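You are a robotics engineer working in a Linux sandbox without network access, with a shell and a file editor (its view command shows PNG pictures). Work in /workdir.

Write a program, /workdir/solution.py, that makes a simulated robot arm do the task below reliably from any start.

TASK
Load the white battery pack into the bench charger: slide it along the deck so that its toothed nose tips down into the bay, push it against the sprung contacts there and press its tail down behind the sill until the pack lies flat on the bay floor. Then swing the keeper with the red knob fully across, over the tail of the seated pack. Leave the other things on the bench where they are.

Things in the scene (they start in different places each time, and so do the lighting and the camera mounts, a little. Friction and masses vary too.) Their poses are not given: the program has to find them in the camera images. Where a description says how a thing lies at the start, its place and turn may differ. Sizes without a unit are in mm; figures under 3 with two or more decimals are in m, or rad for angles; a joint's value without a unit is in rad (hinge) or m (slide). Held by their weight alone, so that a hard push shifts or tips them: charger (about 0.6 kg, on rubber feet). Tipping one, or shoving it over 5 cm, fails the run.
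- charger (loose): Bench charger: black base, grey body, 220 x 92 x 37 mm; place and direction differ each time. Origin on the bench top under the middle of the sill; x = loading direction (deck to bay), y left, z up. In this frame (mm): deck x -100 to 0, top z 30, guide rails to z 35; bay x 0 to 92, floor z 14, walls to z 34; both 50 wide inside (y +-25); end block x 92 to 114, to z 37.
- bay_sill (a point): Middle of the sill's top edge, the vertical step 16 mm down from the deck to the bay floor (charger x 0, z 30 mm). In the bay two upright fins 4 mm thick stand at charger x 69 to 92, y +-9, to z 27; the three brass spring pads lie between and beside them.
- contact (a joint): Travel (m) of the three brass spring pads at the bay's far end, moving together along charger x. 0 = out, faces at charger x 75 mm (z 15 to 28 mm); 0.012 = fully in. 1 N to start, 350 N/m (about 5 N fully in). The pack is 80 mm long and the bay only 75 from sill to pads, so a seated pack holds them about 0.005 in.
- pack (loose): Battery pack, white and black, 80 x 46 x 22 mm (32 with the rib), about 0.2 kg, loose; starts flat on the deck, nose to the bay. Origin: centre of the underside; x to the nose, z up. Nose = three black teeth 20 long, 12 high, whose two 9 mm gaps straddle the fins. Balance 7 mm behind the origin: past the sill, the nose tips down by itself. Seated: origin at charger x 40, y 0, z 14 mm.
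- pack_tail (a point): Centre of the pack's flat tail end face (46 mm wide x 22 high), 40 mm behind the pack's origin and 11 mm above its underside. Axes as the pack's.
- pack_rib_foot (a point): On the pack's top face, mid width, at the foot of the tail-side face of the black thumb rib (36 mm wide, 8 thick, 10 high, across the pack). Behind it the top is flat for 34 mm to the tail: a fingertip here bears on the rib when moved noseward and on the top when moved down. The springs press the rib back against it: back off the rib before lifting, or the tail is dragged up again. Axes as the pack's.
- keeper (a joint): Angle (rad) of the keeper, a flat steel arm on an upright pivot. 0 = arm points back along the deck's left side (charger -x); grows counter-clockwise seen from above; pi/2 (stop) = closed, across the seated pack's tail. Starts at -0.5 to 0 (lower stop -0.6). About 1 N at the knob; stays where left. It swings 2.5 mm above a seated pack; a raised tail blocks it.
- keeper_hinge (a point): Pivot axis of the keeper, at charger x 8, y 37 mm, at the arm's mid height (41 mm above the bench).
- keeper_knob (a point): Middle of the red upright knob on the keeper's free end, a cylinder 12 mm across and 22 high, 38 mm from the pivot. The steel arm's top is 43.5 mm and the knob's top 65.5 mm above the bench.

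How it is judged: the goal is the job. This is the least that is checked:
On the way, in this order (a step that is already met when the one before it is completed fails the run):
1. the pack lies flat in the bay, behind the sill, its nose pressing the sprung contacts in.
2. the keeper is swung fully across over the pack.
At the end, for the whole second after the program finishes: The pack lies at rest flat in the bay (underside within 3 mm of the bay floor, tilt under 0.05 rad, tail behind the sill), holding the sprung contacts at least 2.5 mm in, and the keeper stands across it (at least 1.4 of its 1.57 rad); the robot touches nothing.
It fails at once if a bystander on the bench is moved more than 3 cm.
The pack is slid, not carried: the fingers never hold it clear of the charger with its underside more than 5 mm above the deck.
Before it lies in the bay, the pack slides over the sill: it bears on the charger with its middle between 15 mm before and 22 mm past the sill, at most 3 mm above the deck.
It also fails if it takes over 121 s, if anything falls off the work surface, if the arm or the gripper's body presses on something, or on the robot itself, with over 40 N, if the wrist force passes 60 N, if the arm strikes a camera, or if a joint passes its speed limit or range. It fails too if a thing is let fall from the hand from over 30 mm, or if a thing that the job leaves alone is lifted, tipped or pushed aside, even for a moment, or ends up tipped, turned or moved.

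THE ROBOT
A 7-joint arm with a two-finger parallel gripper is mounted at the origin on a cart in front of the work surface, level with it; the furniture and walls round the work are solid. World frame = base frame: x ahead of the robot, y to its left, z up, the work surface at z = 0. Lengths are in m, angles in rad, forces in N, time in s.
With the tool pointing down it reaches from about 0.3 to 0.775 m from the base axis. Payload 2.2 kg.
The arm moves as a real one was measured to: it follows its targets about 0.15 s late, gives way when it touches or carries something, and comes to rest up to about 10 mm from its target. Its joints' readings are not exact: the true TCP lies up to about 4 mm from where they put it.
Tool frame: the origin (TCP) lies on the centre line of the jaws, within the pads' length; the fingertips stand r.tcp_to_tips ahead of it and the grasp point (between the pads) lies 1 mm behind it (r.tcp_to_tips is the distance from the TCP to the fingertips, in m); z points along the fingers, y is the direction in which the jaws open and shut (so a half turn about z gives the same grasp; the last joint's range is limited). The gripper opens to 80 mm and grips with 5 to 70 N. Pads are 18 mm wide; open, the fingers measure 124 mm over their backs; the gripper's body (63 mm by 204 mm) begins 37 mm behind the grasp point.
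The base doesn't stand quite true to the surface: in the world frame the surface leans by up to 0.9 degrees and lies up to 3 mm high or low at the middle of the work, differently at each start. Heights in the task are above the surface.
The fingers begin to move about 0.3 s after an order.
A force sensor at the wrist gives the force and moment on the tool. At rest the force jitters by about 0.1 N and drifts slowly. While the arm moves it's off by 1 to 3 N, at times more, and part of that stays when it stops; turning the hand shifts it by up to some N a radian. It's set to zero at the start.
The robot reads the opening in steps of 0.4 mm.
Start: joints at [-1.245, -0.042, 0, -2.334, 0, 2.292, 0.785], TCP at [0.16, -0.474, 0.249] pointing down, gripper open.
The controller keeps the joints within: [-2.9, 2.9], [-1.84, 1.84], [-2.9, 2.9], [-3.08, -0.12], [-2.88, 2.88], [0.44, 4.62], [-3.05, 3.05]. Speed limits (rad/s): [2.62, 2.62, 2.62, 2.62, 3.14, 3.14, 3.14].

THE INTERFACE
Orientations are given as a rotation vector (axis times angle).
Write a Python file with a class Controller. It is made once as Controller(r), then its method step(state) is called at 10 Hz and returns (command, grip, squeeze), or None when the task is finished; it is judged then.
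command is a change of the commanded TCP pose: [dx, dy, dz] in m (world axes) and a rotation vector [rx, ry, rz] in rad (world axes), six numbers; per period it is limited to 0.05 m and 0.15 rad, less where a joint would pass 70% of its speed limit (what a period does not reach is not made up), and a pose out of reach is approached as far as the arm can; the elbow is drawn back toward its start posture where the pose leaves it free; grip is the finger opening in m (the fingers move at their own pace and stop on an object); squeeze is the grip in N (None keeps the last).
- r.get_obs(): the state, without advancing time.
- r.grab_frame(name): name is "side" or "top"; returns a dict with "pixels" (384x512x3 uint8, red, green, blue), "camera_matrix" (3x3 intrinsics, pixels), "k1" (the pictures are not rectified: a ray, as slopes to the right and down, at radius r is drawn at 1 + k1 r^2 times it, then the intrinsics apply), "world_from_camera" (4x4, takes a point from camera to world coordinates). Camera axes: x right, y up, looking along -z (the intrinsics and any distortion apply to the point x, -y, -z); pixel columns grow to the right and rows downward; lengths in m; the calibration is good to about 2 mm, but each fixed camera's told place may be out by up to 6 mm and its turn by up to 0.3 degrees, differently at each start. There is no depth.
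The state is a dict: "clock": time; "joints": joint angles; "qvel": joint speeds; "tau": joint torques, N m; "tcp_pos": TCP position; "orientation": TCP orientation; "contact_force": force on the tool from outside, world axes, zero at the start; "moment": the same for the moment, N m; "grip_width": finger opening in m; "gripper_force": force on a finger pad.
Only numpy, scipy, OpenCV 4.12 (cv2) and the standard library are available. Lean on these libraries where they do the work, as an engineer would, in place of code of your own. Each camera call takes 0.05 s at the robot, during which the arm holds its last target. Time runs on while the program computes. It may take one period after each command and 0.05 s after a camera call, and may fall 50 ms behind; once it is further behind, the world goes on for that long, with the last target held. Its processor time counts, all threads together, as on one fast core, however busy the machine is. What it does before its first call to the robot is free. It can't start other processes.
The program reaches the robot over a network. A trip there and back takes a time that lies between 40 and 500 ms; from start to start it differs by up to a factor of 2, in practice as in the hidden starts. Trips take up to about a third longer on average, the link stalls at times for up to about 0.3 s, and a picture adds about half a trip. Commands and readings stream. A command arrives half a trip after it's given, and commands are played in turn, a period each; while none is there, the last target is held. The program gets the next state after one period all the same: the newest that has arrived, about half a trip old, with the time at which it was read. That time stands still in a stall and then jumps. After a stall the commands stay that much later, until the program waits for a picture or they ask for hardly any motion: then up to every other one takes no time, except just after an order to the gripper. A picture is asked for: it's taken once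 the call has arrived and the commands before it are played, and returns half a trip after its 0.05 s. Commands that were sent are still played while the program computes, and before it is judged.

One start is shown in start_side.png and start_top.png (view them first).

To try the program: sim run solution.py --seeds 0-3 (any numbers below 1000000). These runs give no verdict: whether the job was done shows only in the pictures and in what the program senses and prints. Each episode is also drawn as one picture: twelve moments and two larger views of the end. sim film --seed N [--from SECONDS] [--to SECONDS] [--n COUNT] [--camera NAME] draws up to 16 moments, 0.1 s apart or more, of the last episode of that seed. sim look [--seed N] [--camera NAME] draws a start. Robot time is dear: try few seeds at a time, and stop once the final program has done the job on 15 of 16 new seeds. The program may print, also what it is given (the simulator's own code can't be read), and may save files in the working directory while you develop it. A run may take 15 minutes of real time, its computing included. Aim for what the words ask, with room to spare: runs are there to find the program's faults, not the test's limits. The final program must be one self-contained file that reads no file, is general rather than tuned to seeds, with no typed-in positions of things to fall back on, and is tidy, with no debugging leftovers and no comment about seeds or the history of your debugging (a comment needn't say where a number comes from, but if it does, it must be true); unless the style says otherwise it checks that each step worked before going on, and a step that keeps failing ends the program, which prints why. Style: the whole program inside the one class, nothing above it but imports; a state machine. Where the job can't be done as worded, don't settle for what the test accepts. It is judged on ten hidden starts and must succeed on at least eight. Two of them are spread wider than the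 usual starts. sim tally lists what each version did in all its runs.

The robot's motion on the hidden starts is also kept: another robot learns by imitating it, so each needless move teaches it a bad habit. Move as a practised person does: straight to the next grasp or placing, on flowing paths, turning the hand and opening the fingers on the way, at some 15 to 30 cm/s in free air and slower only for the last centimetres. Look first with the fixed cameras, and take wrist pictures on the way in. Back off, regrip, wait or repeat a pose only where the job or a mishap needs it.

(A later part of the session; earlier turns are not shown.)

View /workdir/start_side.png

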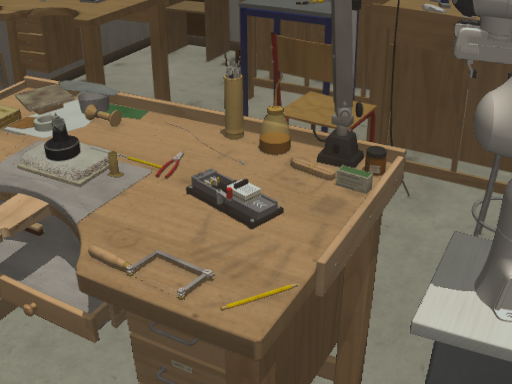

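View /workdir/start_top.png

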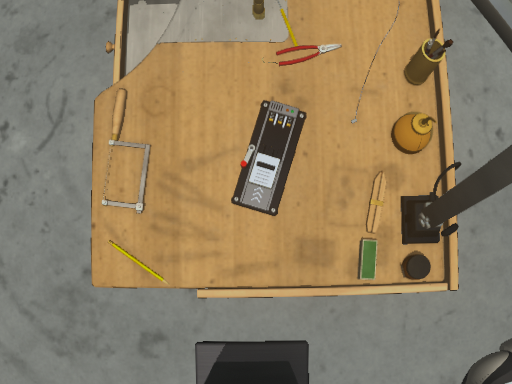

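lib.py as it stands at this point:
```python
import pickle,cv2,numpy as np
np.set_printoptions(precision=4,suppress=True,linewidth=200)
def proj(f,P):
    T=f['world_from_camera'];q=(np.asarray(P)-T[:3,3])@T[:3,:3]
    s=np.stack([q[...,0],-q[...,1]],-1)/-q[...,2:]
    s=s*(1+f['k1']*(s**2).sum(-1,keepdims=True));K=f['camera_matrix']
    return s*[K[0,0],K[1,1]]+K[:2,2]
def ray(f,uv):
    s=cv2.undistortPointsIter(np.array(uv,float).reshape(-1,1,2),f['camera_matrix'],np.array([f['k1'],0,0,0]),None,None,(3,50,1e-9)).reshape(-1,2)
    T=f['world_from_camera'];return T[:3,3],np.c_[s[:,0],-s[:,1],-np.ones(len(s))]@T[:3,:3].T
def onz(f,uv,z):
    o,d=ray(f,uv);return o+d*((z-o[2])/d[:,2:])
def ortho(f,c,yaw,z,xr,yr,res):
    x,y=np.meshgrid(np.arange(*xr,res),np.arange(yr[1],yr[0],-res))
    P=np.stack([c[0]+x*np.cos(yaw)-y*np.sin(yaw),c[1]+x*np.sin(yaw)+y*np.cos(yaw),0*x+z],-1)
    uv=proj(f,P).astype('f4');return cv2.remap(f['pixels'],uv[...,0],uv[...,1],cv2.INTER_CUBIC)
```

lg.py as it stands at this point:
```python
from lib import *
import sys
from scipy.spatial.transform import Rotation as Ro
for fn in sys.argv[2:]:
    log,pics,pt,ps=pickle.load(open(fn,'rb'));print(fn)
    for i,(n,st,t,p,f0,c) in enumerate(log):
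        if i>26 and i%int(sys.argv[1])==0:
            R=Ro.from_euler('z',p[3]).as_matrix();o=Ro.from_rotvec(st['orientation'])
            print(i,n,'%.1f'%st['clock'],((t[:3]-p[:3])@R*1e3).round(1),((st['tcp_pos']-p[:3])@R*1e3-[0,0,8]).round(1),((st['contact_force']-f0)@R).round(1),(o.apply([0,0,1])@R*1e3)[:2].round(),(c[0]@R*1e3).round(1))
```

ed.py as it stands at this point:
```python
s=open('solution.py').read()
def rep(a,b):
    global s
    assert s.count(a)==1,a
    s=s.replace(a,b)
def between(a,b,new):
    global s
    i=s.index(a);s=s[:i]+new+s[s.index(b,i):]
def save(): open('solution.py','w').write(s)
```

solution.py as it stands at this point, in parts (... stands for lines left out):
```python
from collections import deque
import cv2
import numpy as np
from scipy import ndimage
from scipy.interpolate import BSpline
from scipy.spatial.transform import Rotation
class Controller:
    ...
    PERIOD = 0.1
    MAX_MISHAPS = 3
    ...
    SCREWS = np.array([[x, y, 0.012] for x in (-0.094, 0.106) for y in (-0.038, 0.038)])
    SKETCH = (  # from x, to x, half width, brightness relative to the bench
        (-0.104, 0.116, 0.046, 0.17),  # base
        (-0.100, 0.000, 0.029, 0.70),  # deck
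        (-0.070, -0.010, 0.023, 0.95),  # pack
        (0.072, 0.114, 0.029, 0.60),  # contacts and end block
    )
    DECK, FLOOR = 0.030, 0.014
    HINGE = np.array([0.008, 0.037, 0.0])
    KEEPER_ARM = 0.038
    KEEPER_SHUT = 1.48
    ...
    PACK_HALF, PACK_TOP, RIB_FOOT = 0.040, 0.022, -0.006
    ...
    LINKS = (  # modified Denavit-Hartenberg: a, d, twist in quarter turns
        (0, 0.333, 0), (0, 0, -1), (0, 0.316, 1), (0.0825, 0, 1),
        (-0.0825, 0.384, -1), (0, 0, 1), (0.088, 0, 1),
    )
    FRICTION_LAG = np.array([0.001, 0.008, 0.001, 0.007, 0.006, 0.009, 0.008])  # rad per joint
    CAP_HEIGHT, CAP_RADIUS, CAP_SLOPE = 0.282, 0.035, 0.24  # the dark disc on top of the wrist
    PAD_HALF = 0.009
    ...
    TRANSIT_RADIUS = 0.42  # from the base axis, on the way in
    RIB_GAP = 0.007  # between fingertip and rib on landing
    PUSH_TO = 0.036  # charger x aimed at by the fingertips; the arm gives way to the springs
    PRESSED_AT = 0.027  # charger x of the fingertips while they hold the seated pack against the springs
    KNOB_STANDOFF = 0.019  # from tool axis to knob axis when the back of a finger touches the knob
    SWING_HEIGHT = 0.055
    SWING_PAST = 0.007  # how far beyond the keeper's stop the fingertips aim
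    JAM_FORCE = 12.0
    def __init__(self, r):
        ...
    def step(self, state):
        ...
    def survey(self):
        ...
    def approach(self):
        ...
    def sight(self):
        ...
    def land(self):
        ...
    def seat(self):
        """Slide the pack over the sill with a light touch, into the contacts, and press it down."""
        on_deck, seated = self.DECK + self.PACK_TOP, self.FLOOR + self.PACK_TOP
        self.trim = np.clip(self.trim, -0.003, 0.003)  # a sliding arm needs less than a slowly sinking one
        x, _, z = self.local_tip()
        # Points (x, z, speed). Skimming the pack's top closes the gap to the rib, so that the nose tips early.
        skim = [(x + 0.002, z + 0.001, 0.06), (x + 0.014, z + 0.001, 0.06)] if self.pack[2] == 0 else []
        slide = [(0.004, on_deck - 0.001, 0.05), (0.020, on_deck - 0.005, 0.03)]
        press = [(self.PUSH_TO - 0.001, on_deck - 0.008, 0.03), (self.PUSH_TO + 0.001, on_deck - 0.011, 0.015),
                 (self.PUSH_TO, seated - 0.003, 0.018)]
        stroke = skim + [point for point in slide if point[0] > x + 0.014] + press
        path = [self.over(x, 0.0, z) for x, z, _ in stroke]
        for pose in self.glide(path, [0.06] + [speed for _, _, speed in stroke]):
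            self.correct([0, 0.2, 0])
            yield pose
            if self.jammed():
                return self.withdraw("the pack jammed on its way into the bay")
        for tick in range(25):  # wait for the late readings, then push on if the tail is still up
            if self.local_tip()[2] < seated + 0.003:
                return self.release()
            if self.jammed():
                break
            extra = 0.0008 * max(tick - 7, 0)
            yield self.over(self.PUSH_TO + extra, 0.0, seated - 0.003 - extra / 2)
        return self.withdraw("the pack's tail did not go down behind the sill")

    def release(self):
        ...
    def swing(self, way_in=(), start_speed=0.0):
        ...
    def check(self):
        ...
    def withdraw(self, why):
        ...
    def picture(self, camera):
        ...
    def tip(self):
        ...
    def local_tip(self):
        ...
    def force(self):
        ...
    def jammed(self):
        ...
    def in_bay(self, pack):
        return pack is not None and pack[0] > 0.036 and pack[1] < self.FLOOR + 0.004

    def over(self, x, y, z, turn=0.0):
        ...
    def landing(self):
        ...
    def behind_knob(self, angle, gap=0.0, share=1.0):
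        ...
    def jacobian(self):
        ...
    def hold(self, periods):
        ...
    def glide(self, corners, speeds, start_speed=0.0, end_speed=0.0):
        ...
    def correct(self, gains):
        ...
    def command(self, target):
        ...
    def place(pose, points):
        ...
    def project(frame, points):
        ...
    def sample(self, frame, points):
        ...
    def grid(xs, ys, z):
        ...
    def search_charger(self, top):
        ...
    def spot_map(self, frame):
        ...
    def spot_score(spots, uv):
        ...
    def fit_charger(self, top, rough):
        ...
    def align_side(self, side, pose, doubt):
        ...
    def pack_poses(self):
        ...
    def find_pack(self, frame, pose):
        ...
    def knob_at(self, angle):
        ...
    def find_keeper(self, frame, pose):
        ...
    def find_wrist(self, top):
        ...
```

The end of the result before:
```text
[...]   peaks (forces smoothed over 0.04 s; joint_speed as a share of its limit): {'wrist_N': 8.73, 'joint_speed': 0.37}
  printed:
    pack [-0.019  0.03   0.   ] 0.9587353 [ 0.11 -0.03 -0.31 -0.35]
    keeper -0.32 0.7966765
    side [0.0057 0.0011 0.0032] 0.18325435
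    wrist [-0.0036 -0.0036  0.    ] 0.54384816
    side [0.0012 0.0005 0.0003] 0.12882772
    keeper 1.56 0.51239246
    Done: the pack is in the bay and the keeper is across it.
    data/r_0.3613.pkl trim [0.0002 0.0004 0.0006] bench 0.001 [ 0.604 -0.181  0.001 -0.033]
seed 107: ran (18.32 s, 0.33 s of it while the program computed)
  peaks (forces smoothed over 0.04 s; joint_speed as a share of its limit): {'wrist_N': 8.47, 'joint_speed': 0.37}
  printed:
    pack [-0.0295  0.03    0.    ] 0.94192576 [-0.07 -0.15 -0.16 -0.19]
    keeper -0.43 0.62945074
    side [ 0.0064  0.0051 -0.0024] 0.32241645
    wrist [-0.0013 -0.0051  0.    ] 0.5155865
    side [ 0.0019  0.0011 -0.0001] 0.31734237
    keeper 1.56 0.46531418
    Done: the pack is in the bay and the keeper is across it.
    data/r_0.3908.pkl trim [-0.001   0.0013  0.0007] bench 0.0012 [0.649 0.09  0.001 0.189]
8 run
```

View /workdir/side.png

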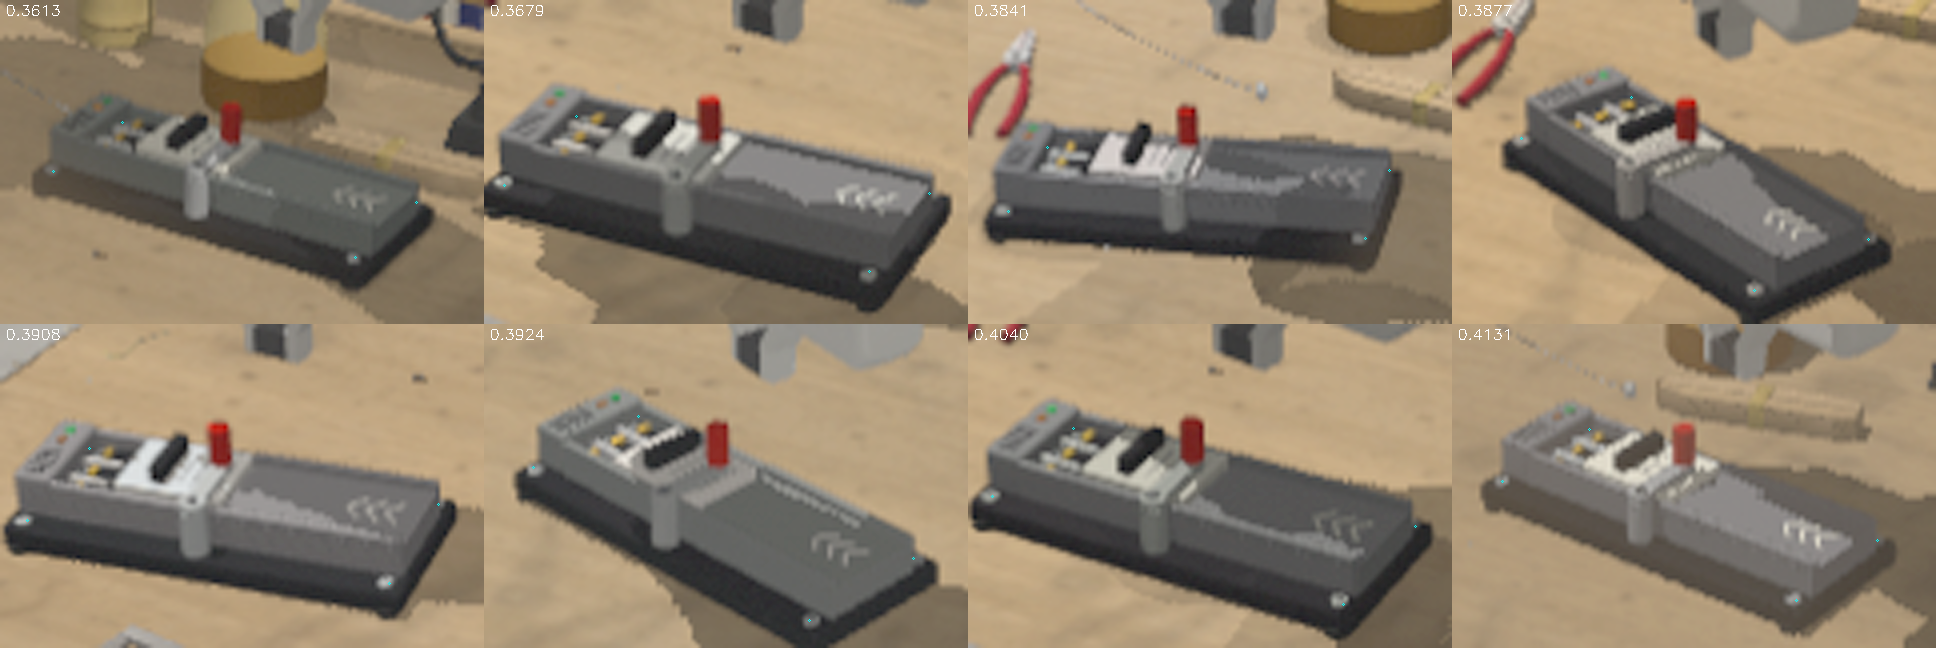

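```bash
cd /workdir; sim tally; ls pics | tail -12; cp pics/film_*_106.png f.png; cat > st.py <<'E'
from lib import *
import glob
from scipy.spatial.transform import Rotation as Ro
for fn in sorted(glob.glob('data/r_*')):
    log,pics,pt,ps=pickle.load(open(fn,'rb'));N=[l[0] for l in log];i=N.index('seat');p=log[i][3];R=Ro.from_euler('z',p[3]).as_matrix()
    print(fn,'land err',((log[i][1]['tcp_pos']-log[i-1][2][:3])@R*1e3)[:2].round(1),'creep',round(np.linalg.norm(log[-1][3]-p)*1e3,1),{k:N.count(k) for k in dict.fromkeys(N)},'Fappr',round(max(np.linalg.norm(l[1]['contact_force']) for l in log if l[0]=='approach'),1),'Fz free',round(max((l[1]['contact_force']-l[4])[2] for l in log[N.index('land')+1:i-3]),2))
log,pics,pt,ps=pickle.load(open('data/r_0.3613.pkl','rb'))
cv2.imwrite('top.png',cv2.resize(np.hstack([pics[k][1]['pixels'][0:300,230:512] for k in(0,2,1)]),None,fx=2.3,fy=2.3,interpolation=cv2.INTER_CUBIC)[...,::-1])
E
python3 st.py; sim film --seed 106 --from 3 --to 13.5 --n 16 --camera top
```

View /workdir/top.png

```text
version 1, cap.py: 12 runs, on seeds 0-11; peak wrist force 0 N, highest fall 0 mm, largest shift of a thing to be left alone 0 mm
version 2, probe.py: 2 runs, on seeds 4-5; peak wrist force 11 N, highest fall 1 mm, largest shift of a thing to be left alone 0 mm
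version 3, dev.py: 2 runs, on seeds 8-9; peak wrist force 21 N, highest fall 1 mm, largest shift of a thing to be left alone 0 mm
version 4, dev.py: 4 runs, on seeds 8-11; peak wrist force 19 N, highest fall 0 mm, largest shift of a thing to be left alone 0 mm
version 5, dev.py: 4 runs, on seeds 8-11; peak wrist force 18 N, highest fall 0 mm, largest shift of a thing to be left alone 0 mm
version 6, dev.py: 2 runs, on seeds 2-3; peak wrist force 18 N, highest fall 0 mm, largest shift of a thing to be left alone 0 mm
version 7, dev.py: 8 runs, on seeds 100-107; peak wrist force 17 N, highest fall 0 mm, largest shift of a thing to be left alone 0 mm
The program as it stands hasn't run.
film_24_9.png
film_26_2.png
film_26_3.png
film_34_100.png
film_34_101.png
film_34_102.png
film_34_103.png
film_34_104.png
film_34_105.png
film_34_106.png
film_34_107.png
part_0_9.png
data/r_0.3613.pkl land err [-1.2 -0.8] creep 4.3 {'survey': 1, 'approach': 31, 'land': 17, 'seat': 28, 'release': 6, 'swing': 31, 'check': 9, 'end': 1} Fappr 3.3 Fz free 0.85
data/r_0.3679.pkl land err [ 1.2 -0.6] creep 10.1 {'survey': 1, 'approach': 35, 'land': 22, 'seat': 49, 'release': 8, 'swing': 30, 'check': 9, 'end': 1} Fappr 3.0 Fz free 0.75
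data/r_0.3841.pkl land err [-1.2  0.9] creep 3.3 {'survey': 1, 'approach': 34, 'land': 20, 'seat': 30, 'release': 6, 'swing': 32, 'check': 9, 'end': 1} Fappr 3.2 Fz free 0.54
data/r_0.3877.pkl land err [-0.8 -1.2] creep 3.9 {'survey': 1, 'approach': 34, 'land': 18, 'seat': 29, 'release': 6, 'swing': 30, 'check': 9, 'end': 1} Fappr 4.4 Fz free 0.54
data/r_0.3908.pkl land err [-1.8 -0.6] creep 5.5 {'survey': 1, 'approach': 37, 'land': 18, 'seat': 31, 'release': 6, 'swing': 34, 'check': 9, 'end': 1} Fappr 3.7 Fz free 0.45
data/r_0.3924.pkl land err [ 0.6 -0.8] creep 4.6 {'survey': 1, 'approach': 34, 'land': 18, 'seat': 32, 'release': 6, 'swing': 30, 'check': 9, 'end': 1} Fappr 3.4 Fz free 0.66
data/r_0.4040.pkl land err [ 1.9 -0.9] creep 5.2 {'survey': 1, 'approach': 35, 'land': 17, 'seat': 36, 'release': 6, 'swing': 33, 'check': 9, 'end': 1} Fappr 3.2 Fz free 0.9
data/r_0.4131.pkl land err [ 3.5 -0.7] creep 5.0 {'survey': 1, 'approach': 32, 'land': 21, 'seat': 31, 'release': 6, 'swing': 31, 'check': 9, 'end': 1} Fappr 3.7 Fz free 0.76
picture: /workdir/pics/part_1_106.png
```

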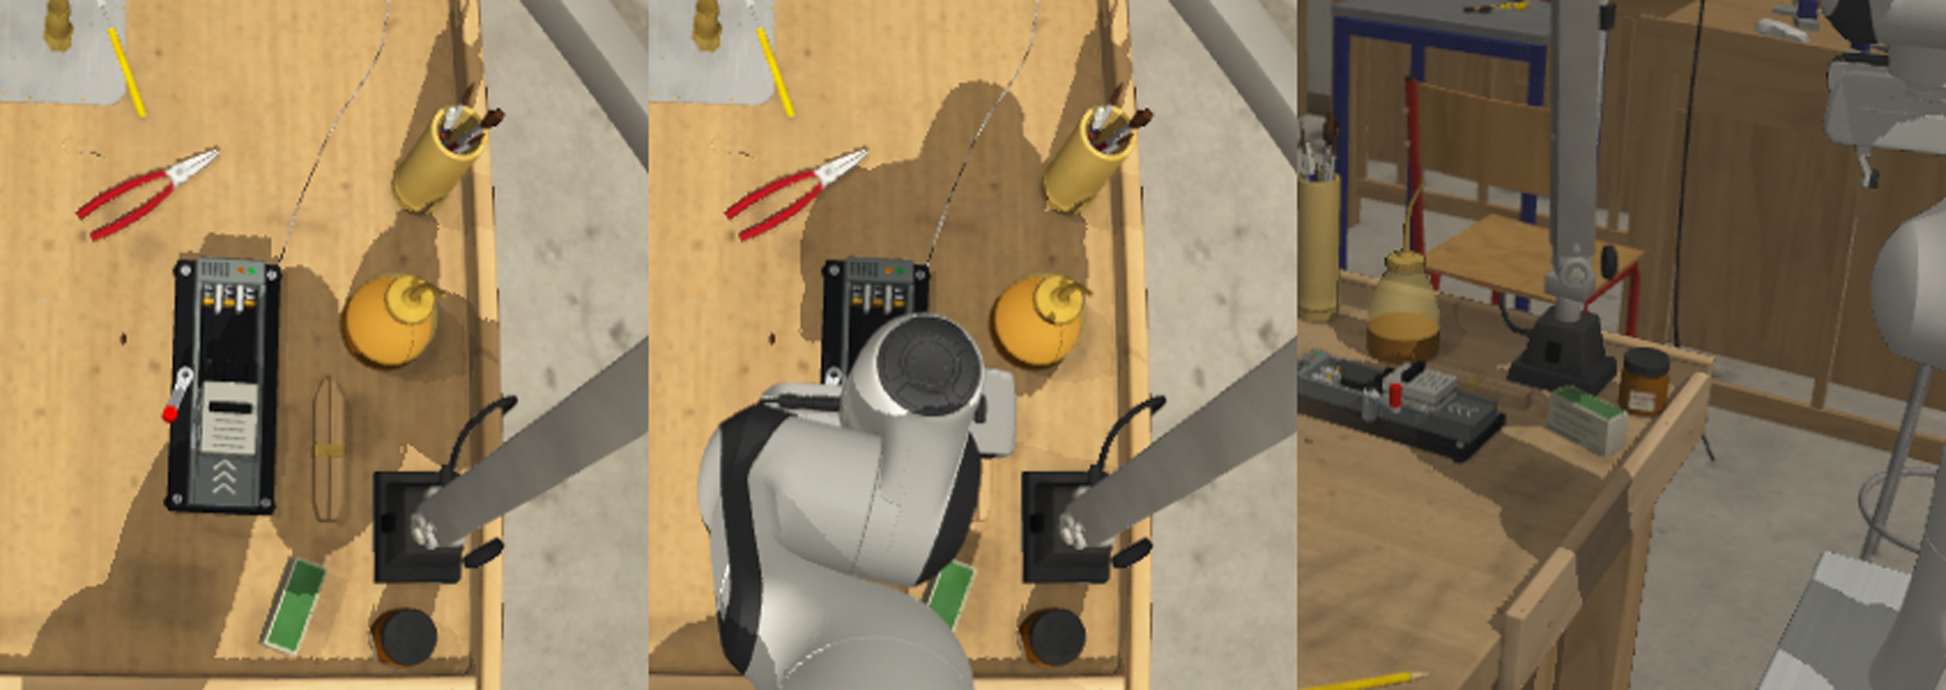

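```bash
cd /workdir; python3 lg.py 2 data/r_0.3679.pkl data/r_0.4040.pkl | grep -E 'seat|release|data'
```

View /workdir/pics/part_1_106.png

```text
data/r_0.3679.pkl
58 seat 8.2 [-56.    0.   43.5] [-55.3  -0.6  52. ] [-2.1 -0.5  5.1] [-8. -8.] [3.2 2.  1.2]
60 seat 8.4 [-50.   -0.   52.4] [-55.1  -0.5  51.9] [-2.8 -0.9  8.8] [-8. -9.] [3.2 1.9 1.2]
62 seat 8.6 [-39.1  -0.   52.8] [-54.9  -0.4  51.8] [-4.1 -0.8 12.3] [ -7. -10.] [3.2 2.  1.2]
64 seat 8.8 [-27.8  -0.   52.4] [-54.7  -0.3  51.8] [-4.9 -0.7 14.3] [ -7. -10.] [3.2 2.1 1.2]
66 seat 9.0 [-16.9   0.   51.9] [-52.8  -0.4  52.9] [-0.2 -0.2 -0. ] [-4. -7.] [3.2 2.2 1.2]
68 seat 9.2 [-6.5 -0.  51.3] [-45.5  -0.9  57.1] [ 0.1 -0.4 -0. ] [ 9. -3.] [3.2 2.4 1.2]
70 seat 9.4 [ 3.2 -0.  50.5] [-39.4   0.1  56.1] [-1.2 -0.2 -0.1] [ 9. -2.] [3.2 2.3 1.2]
72 seat 9.6 [11.7  0.  49.1] [-27.6  -0.3  55.9] [-1.1 -0.7  1.1] [10. -2.] [3.2 2.3 1.2]
74 seat 9.8 [18.6  0.  47.4] [-16.3  -0.4  54.9] [-1.3 -0.5  2.1] [10. -2.] [3.2 2.4 1.2]
76 seat 10.0 [24.7  0.  46.1] [-6.6 -0.1 54.3] [-0.3 -0.2  0.9] [10. -2.] [3.2 2.4 1.2]
78 seat 10.2 [30.4 -0.  44.9] [ 4.2 -0.2 55.1] [ 0.9  0.  -0.2] [12. -3.] [3.2 2.5 1.2]
80 seat 10.4 [35.5  0.  43. ] [12.1 -0.2 52.5] [-0.  -1.   2.1] [11. -3.] [3.2 2.5 1.2]
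82 seat 10.6 [36.5 -0.  39.4] [18.5 -0.1 51.1] [-0.4 -0.7  1.4] [10. -4.] [3.2 2.5 1.2]
84 seat 10.8 [36.3 -0.  36. ] [24.3 -0.  50. ] [-1.8 -0.5  3.8] [ 9. -4.] [3.2 2.5 1.2]
86 seat 11.0 [36.  0. 33.] [27.4  0.  49.8] [-3.8 -0.3  4.4] [ 3. -5.] [3.2 2.5 1.2]
88 seat 11.2 [36.  0. 33.] [29.8  0.  47.2] [-4.1 -1.   0.9] [-2. -6.] [3.2 2.5 1.2]
90 seat 11.4 [36.  0. 33.] [31.   0.  40.4] [-4.5 -0.1  2.8] [-8. -6.] [3.2 2.5 1.2]
92 seat 11.6 [36.  0. 33.] [32.   0.  40.3] [-5.  -0.7  4.4] [-7. -7.] [3.2 2.5 1.2]
94 seat 11.8 [36.  0. 33.] [32.   0.1 39.7] [-4.2 -0.3  3.8] [-8. -8.] [3.2 2.5 1.2]
96 seat 12.0 [37.6 -0.  32.2] [32.   0.1 39.2] [-4.6 -0.5  4.5] [-8. -8.] [3.2 2.5 1.2]
98 seat 12.2 [39.2 -0.  31.4] [32.   0.1 39.2] [-4.8 -0.3  5.3] [-8. -8.] [3.2 2.5 1.2]
100 seat 12.4 [40.8 -0.  30.6] [32.   0.1 39.2] [-5.  -0.4  5.6] [-8. -8.] [3.2 2.5 1.2]
102 seat 12.6 [42.4  0.  29.8] [32.   0.1 39.2] [-5.9 -0.6  6. ] [-8. -8.] [3.2 2.5 1.2]
104 seat 12.8 [44.  0. 29.] [32.1  0.1 39.2] [-5.8 -0.1  5.8] [-8. -8.] [3.2 2.5 1.2]
106 seat 13.0 [45.6  0.  28.2] [33.   0.1 39.2] [-6.5 -0.1  7.4] [-7. -8.] [3.2 2.5 1.2]
108 release 13.2 [39.4  0.  30. ] [33.7  0.1 38. ] [-6.7 -0.3  6.7] [-8. -8.] [3.2 2.5 1.2]
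110 release 13.4 [30.2 -0.  32.7] [35.5  0.1 37.8] [-6.7 -0.1  8.6] [-6. -8.] [3.2 2.5 1.2]
112 release 13.6 [21.  -0.  35.5] [36.7  0.1 37.8] [-7.3 -0.2  9.4] [-5. -8.] [3.2 2.5 1.2]
114 release 13.8 [16.  0. 42.] [37.1  0.1 37.8] [-7.1 -0.6  9.9] [-6. -8.] [3.2 2.5 1.2]
data/r_0.4040.pkl
54 seat 7.9 [-50.8  -0.   47.2] [-51.3  -0.8  52. ] [-2.7 -0.7  8.4] [ -7. -10.] [3.  2.1 1.1]
56 seat 8.2 [-42.4  -0.   53. ] [-51.   -0.6  51.9] [-3.8 -0.9 12.7] [ -6. -11.] [3.  2.2 1.1]
58 seat 8.3 [-30.6  -0.   52.6] [-50.7  -0.4  51.8] [-4.6 -1.  15.3] [ -5. -11.] [3.  2.4 1.1]
60 seat 8.6 [-19.3  -0.   52.1] [-50.5  -0.4  51.9] [-3.7 -0.5 11.9] [ -5. -11.] [3.  2.5 1.1]
62 seat 8.8 [-8.5 -0.  51.5] [-46.7  -0.6  54.2] [-0.2 -1.1 -0.1] [ 1. -6.] [3.  2.5 1.1]
64 seat 8.9 [ 1.6  0.  50.7] [-41.7  -0.8  56.9] [-0.3  0.5 -0. ] [ 9. -3.] [3.  2.7 1.1]
66 seat 9.2 [10.5 -0.  49.3] [-32.3  -0.8  55.8] [-0.9 -0.5  0.2] [10. -2.] [3.  2.9 1.1]
68 seat 9.3 [17.8  0.  47.6] [-20.5  -0.5  55.1] [0.3 0.7 1.1] [10. -2.] [3.  2.9 1.1]
70 seat 9.5 [24.  -0.  46.2] [-10.   -0.4  54.4] [ 0.8 -0.1 -0. ] [10. -2.] [3.  2.9 1.1]
72 seat 9.7 [29.9  0.  45. ] [ 0.7 -0.2 54. ] [-0.1  0.5  3.2] [12. -3.] [3.  2.9 1.1]
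74 seat 9.9 [35.3 -0.  43.2] [ 9.2 -0.1 52.2] [ 0.  -0.4  1.7] [11. -4.] [3.  2.9 1.1]
76 seat 10.1 [36.5 -0.  39.5] [16.6  0.  50.4] [ 0.1 -0.2  1.7] [10. -4.] [3.  2.9 1.1]
78 seat 10.3 [36.3 -0.  36.1] [22.6  0.1 49.1] [-0.3  0.5  2.1] [10. -5.] [3.  2.9 1.1]
80 seat 10.6 [36. -0. 33.] [26.8 -0.2 48.5] [-2.7  0.   3.9] [ 5. -6.] [3.  3.  1.1]
82 seat 10.7 [36. -0. 33.] [29.8 -0.2 47.8] [-3.6  0.1  1.5] [ 1. -7.] [3.  3.  1.1]
84 seat 10.9 [36. -0. 33.] [30.2 -0.1 41. ] [-2.9 -0.6 -0.8] [-6. -8.] [3.  3.  1.1]
86 seat 11.1 [36. -0. 33.] [32.3  0.  39.4] [-3.7  0.   2.3] [-6. -8.] [3.  3.  1.1]
88 seat 11.1 [36. -0. 33.] [32.3  0.  39.4] [-3.7  0.   2.3] [-6. -8.] [3.  3.  1.1]
90 release 11.6 [29.9 -0.  33.9] [32.3  0.1 38.4] [-3.9 -0.3  4.5] [-7. -9.] [3.  3.  1.1]
92 release 11.8 [20.8 -0.  35.6] [32.3  0.1 38.3] [-4.1 -0.2  4.6] [-7. -9.] [3.  3.  1.1]
94 release 11.9 [16. -0. 42.] [32.3  0.1 38.3] [-4.  -0.1  4.6] [-7. -9.] [3.  3.  1.1]
```

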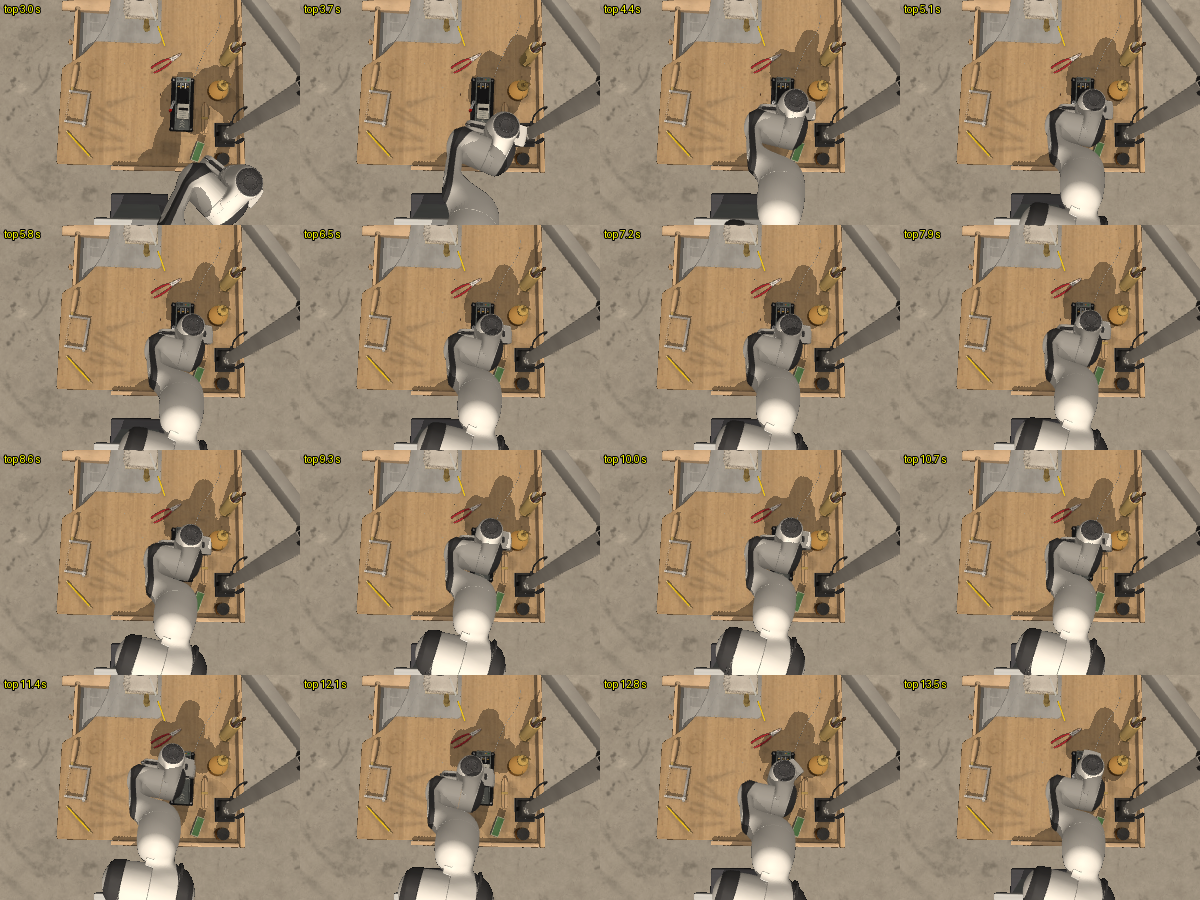

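```bash
cd /workdir; python3 - <<'E'
from ed import *
rep('(self.PUSH_TO, seated - 0.003, 0.018)','(self.PUSH_TO, seated - 0.005, 0.018)')
rep('seated - 0.003 - extra','seated - 0.005 - extra')
rep('if self.local_tip()[2] < seated + 0.003:','if self.local_tip()[2] < seated + 0.0045:  # the fingertips may cling to the rib above its foot')
rep('pack is not None and pack[0]','pack[0]')
save()
E
sed -n '300,$p' solution.py; sim run solution.py --seeds 200-207
```

```text
    # ------------------------------------------------------------------ motion

    def hold(self, periods):
        return [self.target] * periods

    def glide(self, corners, speeds, start_speed=0.0, end_speed=0.0):
        """Poses, a period apart, on a smooth curve from the present target that rounds the corners.

        speeds is one speed limit, or one for the start and one for each corner.
        """
        acceleration, turn_rate = 0.4, 1.2
        corners = np.vstack([self.target, corners])
        corners = np.c_[corners, np.broadcast_to(speeds, len(corners))]
        knots = np.r_[0, 0, np.linspace(0, 1, len(corners) - 1), 1, 1]
        curve = BSpline(knots, corners, 2)(np.linspace(0, 1, 500))
        chords = np.diff(curve, axis=0)
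        lengths = np.linalg.norm(chords[:, :3], axis=1) + 1e-9
        bend = np.linalg.norm(np.diff(chords[:, :3] / lengths[:, None], axis=0), axis=1) / lengths[1:]
        speed = np.min([curve[1:-1, 4], np.sqrt(acceleration / (bend + 1e-9)),
                        turn_rate * lengths[1:] / (abs(chords[1:, 3]) + 1e-9)], axis=0)
        speed = np.r_[start_speed, speed, end_speed]
        along = np.r_[0, np.cumsum(lengths)]
        speed = np.sqrt(np.min(speed ** 2 + 2 * acceleration * abs(along - along[:, None]), axis=1))
        times = np.r_[0, np.cumsum(2 * lengths / (speed[1:] + speed[:-1]))]
        ticks = np.linspace(0, times[-1], int(np.ceil(times[-1] / self.PERIOD)) + 1)[1:]
        return np.column_stack([np.interp(ticks, times, column) for column in curve[:, :4].T])

    def correct(self, gains):
        """Adapt the trim, with a gain for each charger axis, to how far the fingertips are off their path.

        The readings are late, so they are compared with the nearest point of the recent path.
        """
        trail = np.array(self.trail)
        trail = np.linspace(trail[:-1], trail[1:], 10).reshape(-1, 6)
        tip = self.tip()
        nearest = trail[np.linalg.norm(trail[:, :3] - tip, axis=1).argmin()]
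        needed = nearest[:3] + nearest[3:] - tip
        axes = Rotation.from_euler("z", self.charger[3])
        change = axes.apply(gains * axes.inv().apply(needed - self.trim))
        self.trim = np.clip(self.trim + change, -0.012, 0.012)

    def command(self, target):
        """The change of TCP pose that brings the fingertips to target, leading each joint's friction."""
        jacobian = self.jacobian()
        move = target - self.target
        joint_move = np.linalg.pinv(jacobian) @ np.r_[move[:3], 0, 0, move[3]]
        self.lead = np.clip(self.lead + 2 * joint_move, -self.FRICTION_LAG, self.FRICTION_LAG)
        lead = jacobian @ self.lead
        position = target[:3] + [0, 0, self.r.tcp_to_tips] + self.trim + lead[:3]
        turn = Rotation.from_rotvec(lead[3:]) * Rotation.from_euler("xz", [np.pi, target[3]])
        change = np.r_[position - self.sent[0], (turn * self.sent[1].inv()).as_rotvec()]
        self.target, self.sent = target, (position, turn)
        self.trail.append(np.r_[target[:3], self.trim])
        return change

    # ------------------------------------------------------------------ vision

    @staticmethod
    def place(pose, points):
        """World coordinates of points given in a level frame with pose (x, y, z, yaw)."""
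        c, s = np.cos(pose[3]), np.sin(pose[3])
        return np.asarray(points, float) @ np.array([[c, s, 0], [-s, c, 0], [0, 0, 1]]) + pose[:3]

    @staticmethod
    def project(frame, points):
        """Pixel coordinates of world points."""
        pose, k = np.asarray(frame["world_from_camera"]), np.asarray(frame["camera_matrix"])
        p = (points - pose[:3, 3]) @ pose[:3, :3]
        slopes = p[..., :2] * [1, -1] / -p[..., 2:]
        slopes = slopes * (1 + frame["k1"] * (slopes ** 2).sum(-1, keepdims=True))
        return slopes * [k[0, 0], k[1, 1]] + k[:2, 2]

    def sample(self, frame, points):
        """Colours that the picture shows at a 2-D array of world points."""
        uv = self.project(frame, points).astype(np.float32)
        return cv2.remap(frame["pixels"], uv, None, cv2.INTER_LINEAR,
                         borderMode=cv2.BORDER_REPLICATE).astype(np.float32)

    @staticmethod
    def grid(xs, ys, z):
        x, y = np.meshgrid(xs, ys)
        return np.stack([x, y, np.full_like(x, z)], -1)

    def search_charger(self, top):
        """Rough charger pose: a sketch of it is matched, in every direction, to a plan of the bench."""
        cell = 0.004
        bench = self.grid(np.arange(0.2, 1.0, cell), np.arange(-0.45, 0.45, cell), 0.02)
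        plan = cv2.GaussianBlur(self.sample(top, bench), (0, 0), 0.8)
        n = 32
        local = self.grid(np.arange(-n, n + 1) * cell, np.arange(-n, n + 1) * cell, 0.0)
        wood = np.median(plan.reshape(-1, 3)[(plan[..., 0] > 1.4 * plan[..., 2]).ravel()], axis=0)
        sketch = np.tile(wood, local.shape[:2] + (1,)).astype(np.float32)
        for x0, x1, half_width, shade in self.SKETCH:
            inside = (local[..., 0] >= x0) & (local[..., 0] <= x1) & (abs(local[..., 1]) <= half_width)
            sketch[inside] = shade * wood[0]
        best, pose = -1.0, None
        for degrees in range(-180, 180, 6):
            turned = cv2.warpAffine(sketch, cv2.getRotationMatrix2D((n, n), -degrees, 1),
                                    sketch.shape[:2], borderMode=cv2.BORDER_REPLICATE)
            _, score, _, (col, row) = cv2.minMaxLoc(cv2.matchTemplate(plan, turned, cv2.TM_CCOEFF_NORMED))
            if score > best:
                best, pose = score, np.r_[bench[row + n, col + n, :2], 0.0, np.radians(degrees)]
        return pose

    def spot_map(self, frame):
        """How much each pixel looks like a screw head: a small bright spot on a dark ground."""
        blue = np.log(frame["pixels"][..., 2].astype(np.float32) + 20)
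        return cv2.GaussianBlur(blue, (0, 0), 1.0) - cv2.GaussianBlur(blue, (0, 0), 2.0)

    @staticmethod
    def spot_score(spots, uv):
        """Joint response of a pattern of spots (last axis but one), led by its weakest member."""
        response = ndimage.map_coordinates(spots, [uv[..., 1], uv[..., 0]], order=2, prefilter=False)
        return (response.mean(-1) + response.min(-1)) / 2

    def fit_charger(self, top, rough):
        """Charger pose from its four screw heads in the top picture, or None."""
        spots = self.spot_map(top)
        pose = rough
        for reach, turn in ((0.016, 0.14), (0.0015, 0.015)):
            steps = np.linspace(-reach, reach, 23)
            shifts = self.grid(steps, steps, 0.0).reshape(-1, 1, 3)
            yaws = pose[3] + np.linspace(-turn, turn, 19)
            screws = np.array([self.place(np.r_[pose[:3], yaw], self.SCREWS) + shifts for yaw in yaws])
            score = self.spot_score(spots, self.project(top, screws))
            i, j = np.unravel_index(score.argmax(), score.shape)
            pose = np.r_[pose[:3] + shifts[j, 0], yaws[i]]
        return pose if score.max() > 0.1 else None

    def align_side(self, side, pose, doubt):
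        """The pose shifted across the side camera's view until it fits that picture."""
        camera = np.asarray(side["world_from_camera"])
        screws = self.place(pose, self.SCREWS)
        left = self.place(pose, [0, 1, 0]) - pose[:3]
        facing = self.SCREWS[:, 1] * (left @ (camera[:3, 3] - pose[:3])) > 0
        spots = self.spot_map(side)
        shift = np.zeros(3)
        for reach in (doubt, 0.002):
            steps = np.linspace(-reach, reach, 41)
            shifts = shift + self.grid(steps, steps, 0.0).reshape(-1, 1, 3) @ camera[:3, :3].T
            score = self.spot_score(spots, self.project(side, screws[facing] + shifts))
            shift = shifts[score.argmax(), 0]
        return pose + np.r_[shift, 0.0] if score.max() > 0.08 else pose

    def pack_poses(self):
        """The ways (x, z, pitch) the pack can rest: on the deck, across the sill, or behind it."""
        poses = [(x, self.DECK, 0.0) for x in np.arange(-0.075, 0.007, 0.0005)]
        drop = self.DECK - self.FLOOR
        for past_sill in np.arange(0.047, 2 * self.PACK_HALF, 0.001):
            pitch, middle = np.arcsin(drop / past_sill), past_sill - self.PACK_HALF
            poses.append((middle * np.cos(pitch), self.DECK - middle * np.sin(pitch), pitch))
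        for pitch in (0.0, 0.06, 0.12, 0.18):
            poses.append((self.PACK_HALF * np.cos(pitch), self.FLOOR + self.PACK_HALF * np.sin(pitch), pitch))
        return np.array(poses)

    def find_pack(self, frame, pose):
        """The resting pose at which the pack's white top and black rib fit the picture best, or None."""
        ys = np.linspace(-0.014, 0.014, 8)
        white = np.concatenate([self.grid(np.linspace(-0.038, -0.012, 8), ys, 0.022),
                                self.grid(np.linspace(0.010, 0.018, 4), ys, 0.022)], 1).reshape(-1, 3)
        black = np.concatenate([self.grid(np.linspace(-0.0055, 0.0015, 6), ys, 0.029),
                                self.grid(np.linspace(0.022, 0.026, 2), ys, 0.022)], 1).reshape(-1, 3)
        model = np.concatenate([white, black])
        shade = np.r_[np.ones(len(white)), np.zeros(len(black))].astype(np.float32)
        poses = self.pack_poses()
        points = [Rotation.from_euler("y", pitch).apply(model) + [x, 0, z] for x, z, pitch in poses]
        seen = np.log(self.sample(frame, self.place(pose, points)).mean(-1) + 5)
        fit = cv2.matchTemplate(seen, shade[None], cv2.TM_CCOEFF_NORMED)[:, 0]
        return poses[fit.argmax()] if fit.max() > 0.5 else None

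    def knob_at(self, angle):
        """Foot point of the knob's axis in the charger frame."""
        angle = np.asarray(angle)
        return self.HINGE - self.KEEPER_ARM * np.stack([np.cos(angle), np.sin(angle), 0 * angle], -1)

    def find_keeper(self, frame, pose):
        """The keeper angle that puts the knob on the reddest pixels, or None."""
        angles = np.arange(-0.7, 1.7, 0.01)
        around = np.linspace(0, 2 * np.pi, 12, endpoint=False)
        body = np.array([[0.005 * np.cos(a), 0.005 * np.sin(a), z] for a in around for z in (0.047, 0.056, 0.065)])
        rgb = self.sample(frame, self.place(pose, self.knob_at(angles)[:, None] + body))
        redness = np.clip((rgb[..., 0] - 1.4 * rgb[..., 1]) / (rgb[..., 0] + 10), 0, None).mean(1)
        return angles[redness.argmax()] if redness.max() > 0.1 else None

    def find_wrist(self, top):
        """Where the wrist's cap is seen less where the joints put it, or None."""
        up = Rotation.from_rotvec(self.obs["orientation"]).apply([0, 0, -1])
        across = self.jacobian()[3:, 5]
        outward = np.cross(up, across) * np.cos(self.CAP_SLOPE) - up * np.sin(self.CAP_SLOPE)
        angles = np.linspace(0, 2 * np.pi, 60, endpoint=False)[:, None]
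        ring = np.cos(angles) * outward + np.sin(angles) * across
        centre = self.obs["tcp_pos"] + self.CAP_HEIGHT * up
        shift = np.zeros(3)
        for reach in (0.024, 0.003):
            steps = np.linspace(-reach, reach, 33)
            shifts = shift + self.grid(steps, steps, 0.0).reshape(-1, 1, 3)
            cap, rim = (np.log(self.sample(top, centre + shifts + radius * ring)[..., 1] + 20)
                        for radius in (self.CAP_RADIUS - 0.0012, self.CAP_RADIUS + 0.0012))
            score = (rim - cap).mean(1)
            shift = shifts[score.argmax(), 0]
        return shift if score.max() > 0.2 else None
seed 200: ran (17.06 s, 0.3 s of it while the program computed)
  peaks (forces smoothed over 0.04 s; joint_speed as a share of its limit): {'wrist_N': 8.7, 'joint_speed': 0.38}
  printed:
    Done: the pack is in the bay and the keeper is across it.
seed 201: ran (17.63 s, 0.3 s of it while the program computed)
  peaks (forces smoothed over 0.04 s; joint_speed as a share of its limit): {'wrist_N': 14.87, 'joint_speed': 0.38}
  printed:
    Done: the pack is in the bay and the keeper is across it.
seed 202: ran (18.72 s, 0.28 s of it while the program computed)
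  peaks (forces smoothed over 0.04 s; joint_speed as a share of its limit): {'wrist_N': 15.14, 'joint_speed': 0.37}
  printed:
    Done: the pack is in the bay and the keeper is across it.
seed 203: ran (16.57 s, 0.3 s of it while the program computed)
  peaks (forces smoothed over 0.04 s; joint_speed as a share of its limit): {'wrist_N': 8.94, 'joint_speed': 0.37}
  printed:
    Done: the pack is in the bay and the keeper is across it.
seed 204: ran (16.9 s, 0.33 s of it while the program computed)
  peaks (forces smoothed over 0.04 s; joint_speed as a share of its limit): {'wrist_N': 10.22, 'joint_speed': 0.37}
  printed:
    Done: the pack is in the bay and the keeper is across it.
seed 205: ran (18.11 s, 0.31 s of it while the program computed)
  peaks (forces smoothed over 0.04 s; joint_speed as a share of its limit): {'wrist_N': 16.81, 'joint_speed': 0.38}
  printed:
    Done: the pack is in the bay and the keeper is across it.
seed 206: ran (16.72 s, 0.33 s of it while the program computed)
  peaks (forces smoothed over 0.04 s; joint_speed as a share of its limit): {'wrist_N': 10.05, 'joint_speed': 0.38}
  printed:
    Done: the pack is in the bay and the keeper is across it.
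seed 207: ran (16.82 s, 0.28 s of it while the program computed)
  peaks (forces smoothed over 0.04 s; joint_speed as a share of its limit): {'wrist_N': 10.64, 'joint_speed': 0.38}
  printed:
    Done: the pack is in the bay and the keeper is across it.
seed 200 drawn, picture: /workdir/pics/film_42_200.png
seed 201 drawn, picture: /workdir/pics/film_42_201.png
seed 202 drawn, picture: /workdir/pics/film_42_202.png
seed 203 drawn, picture: /workdir/pics/film_42_203.png
seed 204 drawn, picture: /workdir/pics/film_42_204.png
seed 205 drawn, picture: /workdir/pics/film_42_205.png
seed 206 drawn, picture: /workdir/pics/film_42_206.png
seed 207 drawn, picture: /workdir/pics/film_42_207.png
8 run
```

```bash
cd /workdir; sim run solution.py --seeds 208-215 | grep -v drawn; sim tally | tail -3; python3 - <<'E'
import cv2,glob,numpy as np
T=[]
for s in range(200,216):
    im=cv2.imread(glob.glob(f'pics/film_*_{s}.png')[-1])[835:1005,730:1030]
    im=cv2.resize(im,None,fx=1.65,fy=1.65,interpolation=cv2.INTER_CUBIC);cv2.putText(im,str(s),(5,18),0,.6,(255,255,255));T.append(im)
cv2.imwrite('side.png',np.vstack([np.hstack(T[i:i+4]) for i in range(0,16,4)]))
E
```

View /workdir/side.png

```text
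seed 208: ran (18.04 s, 0.32 s of it while the program computed)
  peaks (forces smoothed over 0.04 s; joint_speed as a share of its limit): {'wrist_N': 8.52, 'joint_speed': 0.38}
  printed:
    Done: the pack is in the bay and the keeper is across it.
seed 209: ran (19.8 s, 0.33 s of it while the program computed)
  peaks (forces smoothed over 0.04 s; joint_speed as a share of its limit): {'wrist_N': 22.45, 'joint_speed': 0.38}
  printed:
    Done: the pack is in the bay and the keeper is across it.
seed 210: ran (16.99 s, 0.31 s of it while the program computed)
  peaks (forces smoothed over 0.04 s; joint_speed as a share of its limit): {'wrist_N': 9.38, 'joint_speed': 0.37}
  printed:
    Done: the pack is in the bay and the keeper is across it.
seed 211: ran (17.37 s, 0.31 s of it while the program computed)
  peaks (forces smoothed over 0.04 s; joint_speed as a share of its limit): {'wrist_N': 16.42, 'joint_speed': 0.38}
  printed:
    Done: the pack is in the bay and the keeper is across it.
seed 212: ran (16.22 s, 0.33 s of it while the program computed)
  peaks (forces smoothed over 0.04 s; joint_speed as a share of its limit): {'wrist_N': 10.21, 'joint_speed': 0.37}
  printed:
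    Done: the pack is in the bay and the keeper is across it.
seed 213: ran (18.52 s, 0.3 s of it while the program computed)
  peaks (forces smoothed over 0.04 s; joint_speed as a share of its limit): {'wrist_N': 12.08, 'joint_speed': 0.37}
  printed:
    Done: the pack is in the bay and the keeper is across it.
seed 214: ran (18.15 s, 0.31 s of it while the program computed)
  peaks (forces smoothed over 0.04 s; joint_speed as a share of its limit): {'wrist_N': 13.88, 'joint_speed': 0.37}
  printed:
    Done: the pack is in the bay and the keeper is across it.
seed 215: ran (17.7 s, 0.31 s of it while the program computed)
  peaks (forces smoothed over 0.04 s; joint_speed as a share of its limit): {'wrist_N': 11.97, 'joint_speed': 0.37}
  printed:
    Done: the pack is in the bay and the keeper is across it.
8 run
version 6, dev.py: 2 runs, on seeds 2-3; peak wrist force 18 N, highest fall 0 mm, largest shift of a thing to be left alone 0 mm
version 7, dev.py: 8 runs, on seeds 100-107; peak wrist force 17 N, highest fall 0 mm, largest shift of a thing to be left alone 0 mm
version 8, solution.py as it stands: 16 runs, on seeds 200-215; peak wrist force 22 N, highest fall 0 mm, largest shift of a thing to be left alone 0 mm
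```

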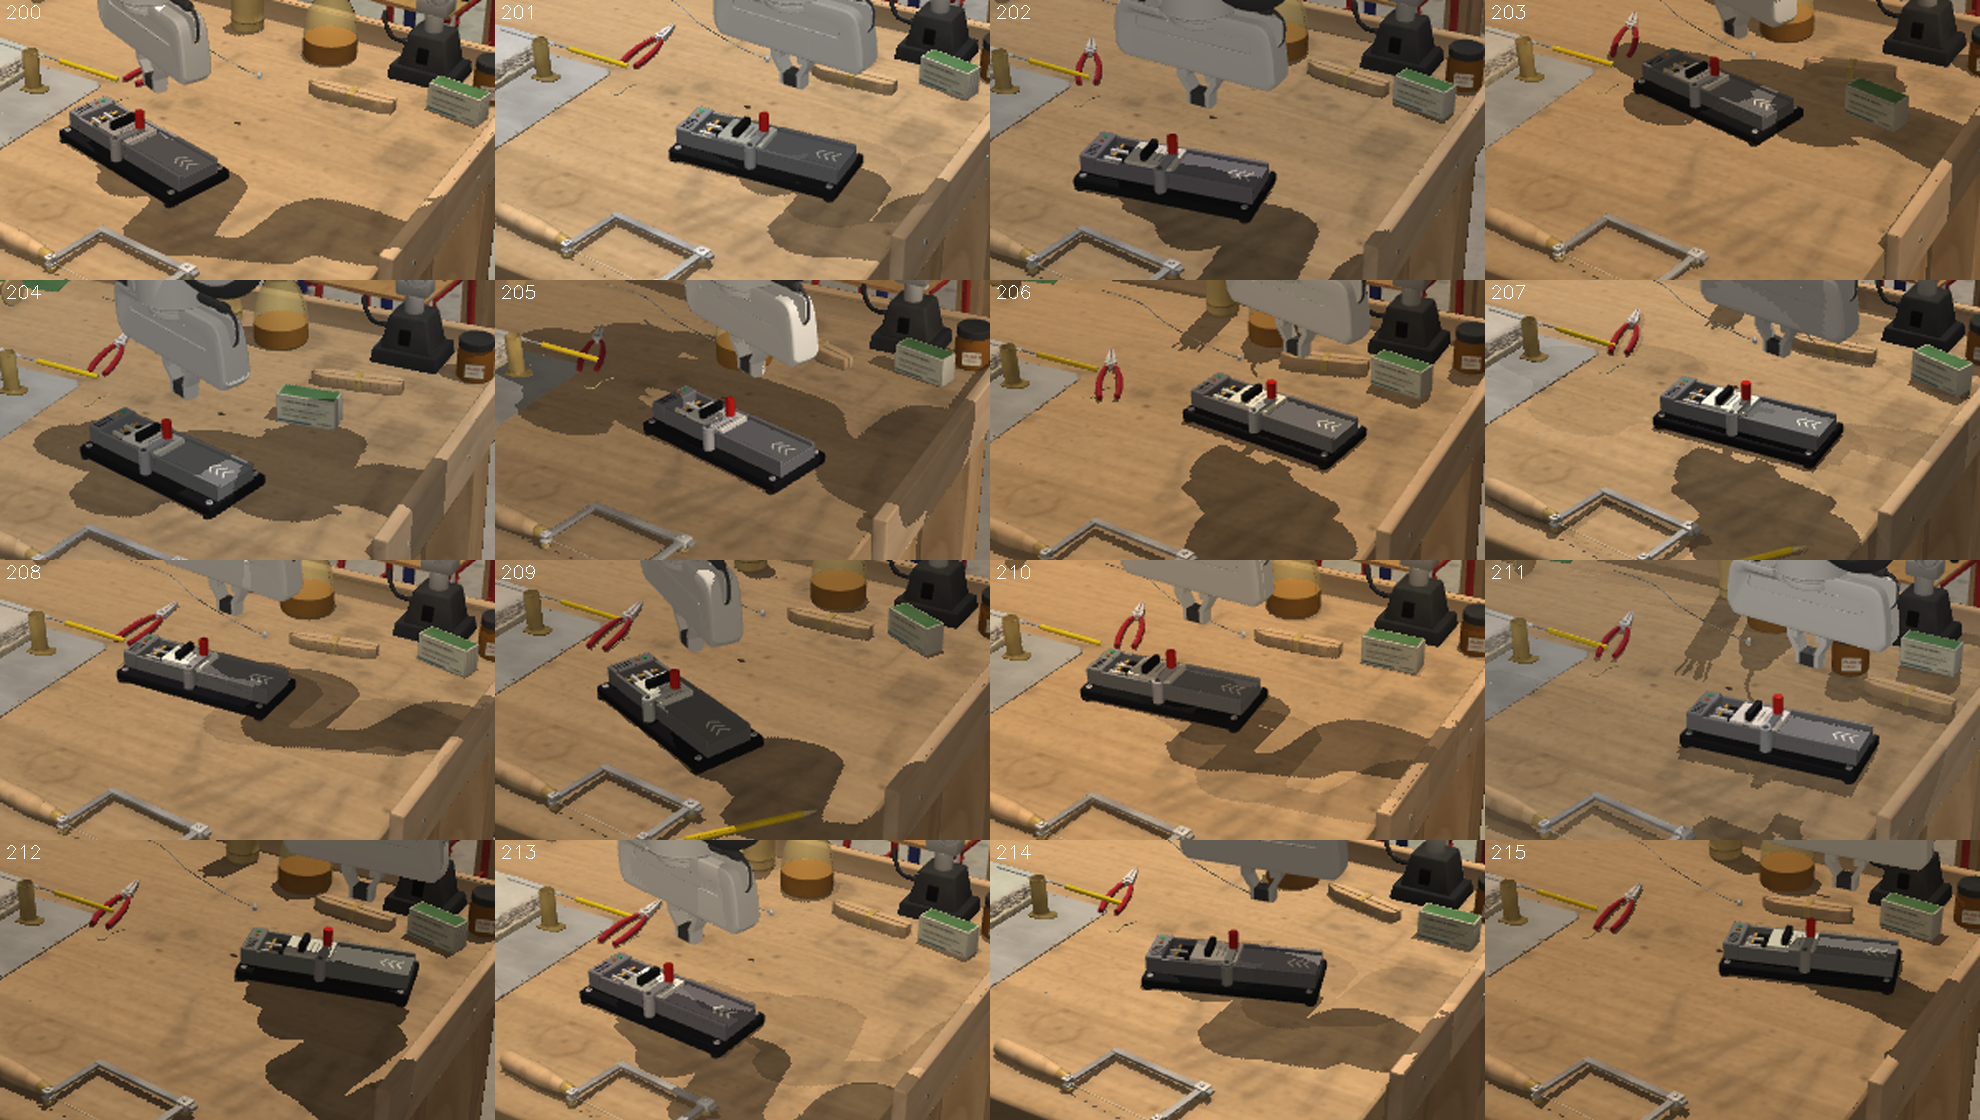

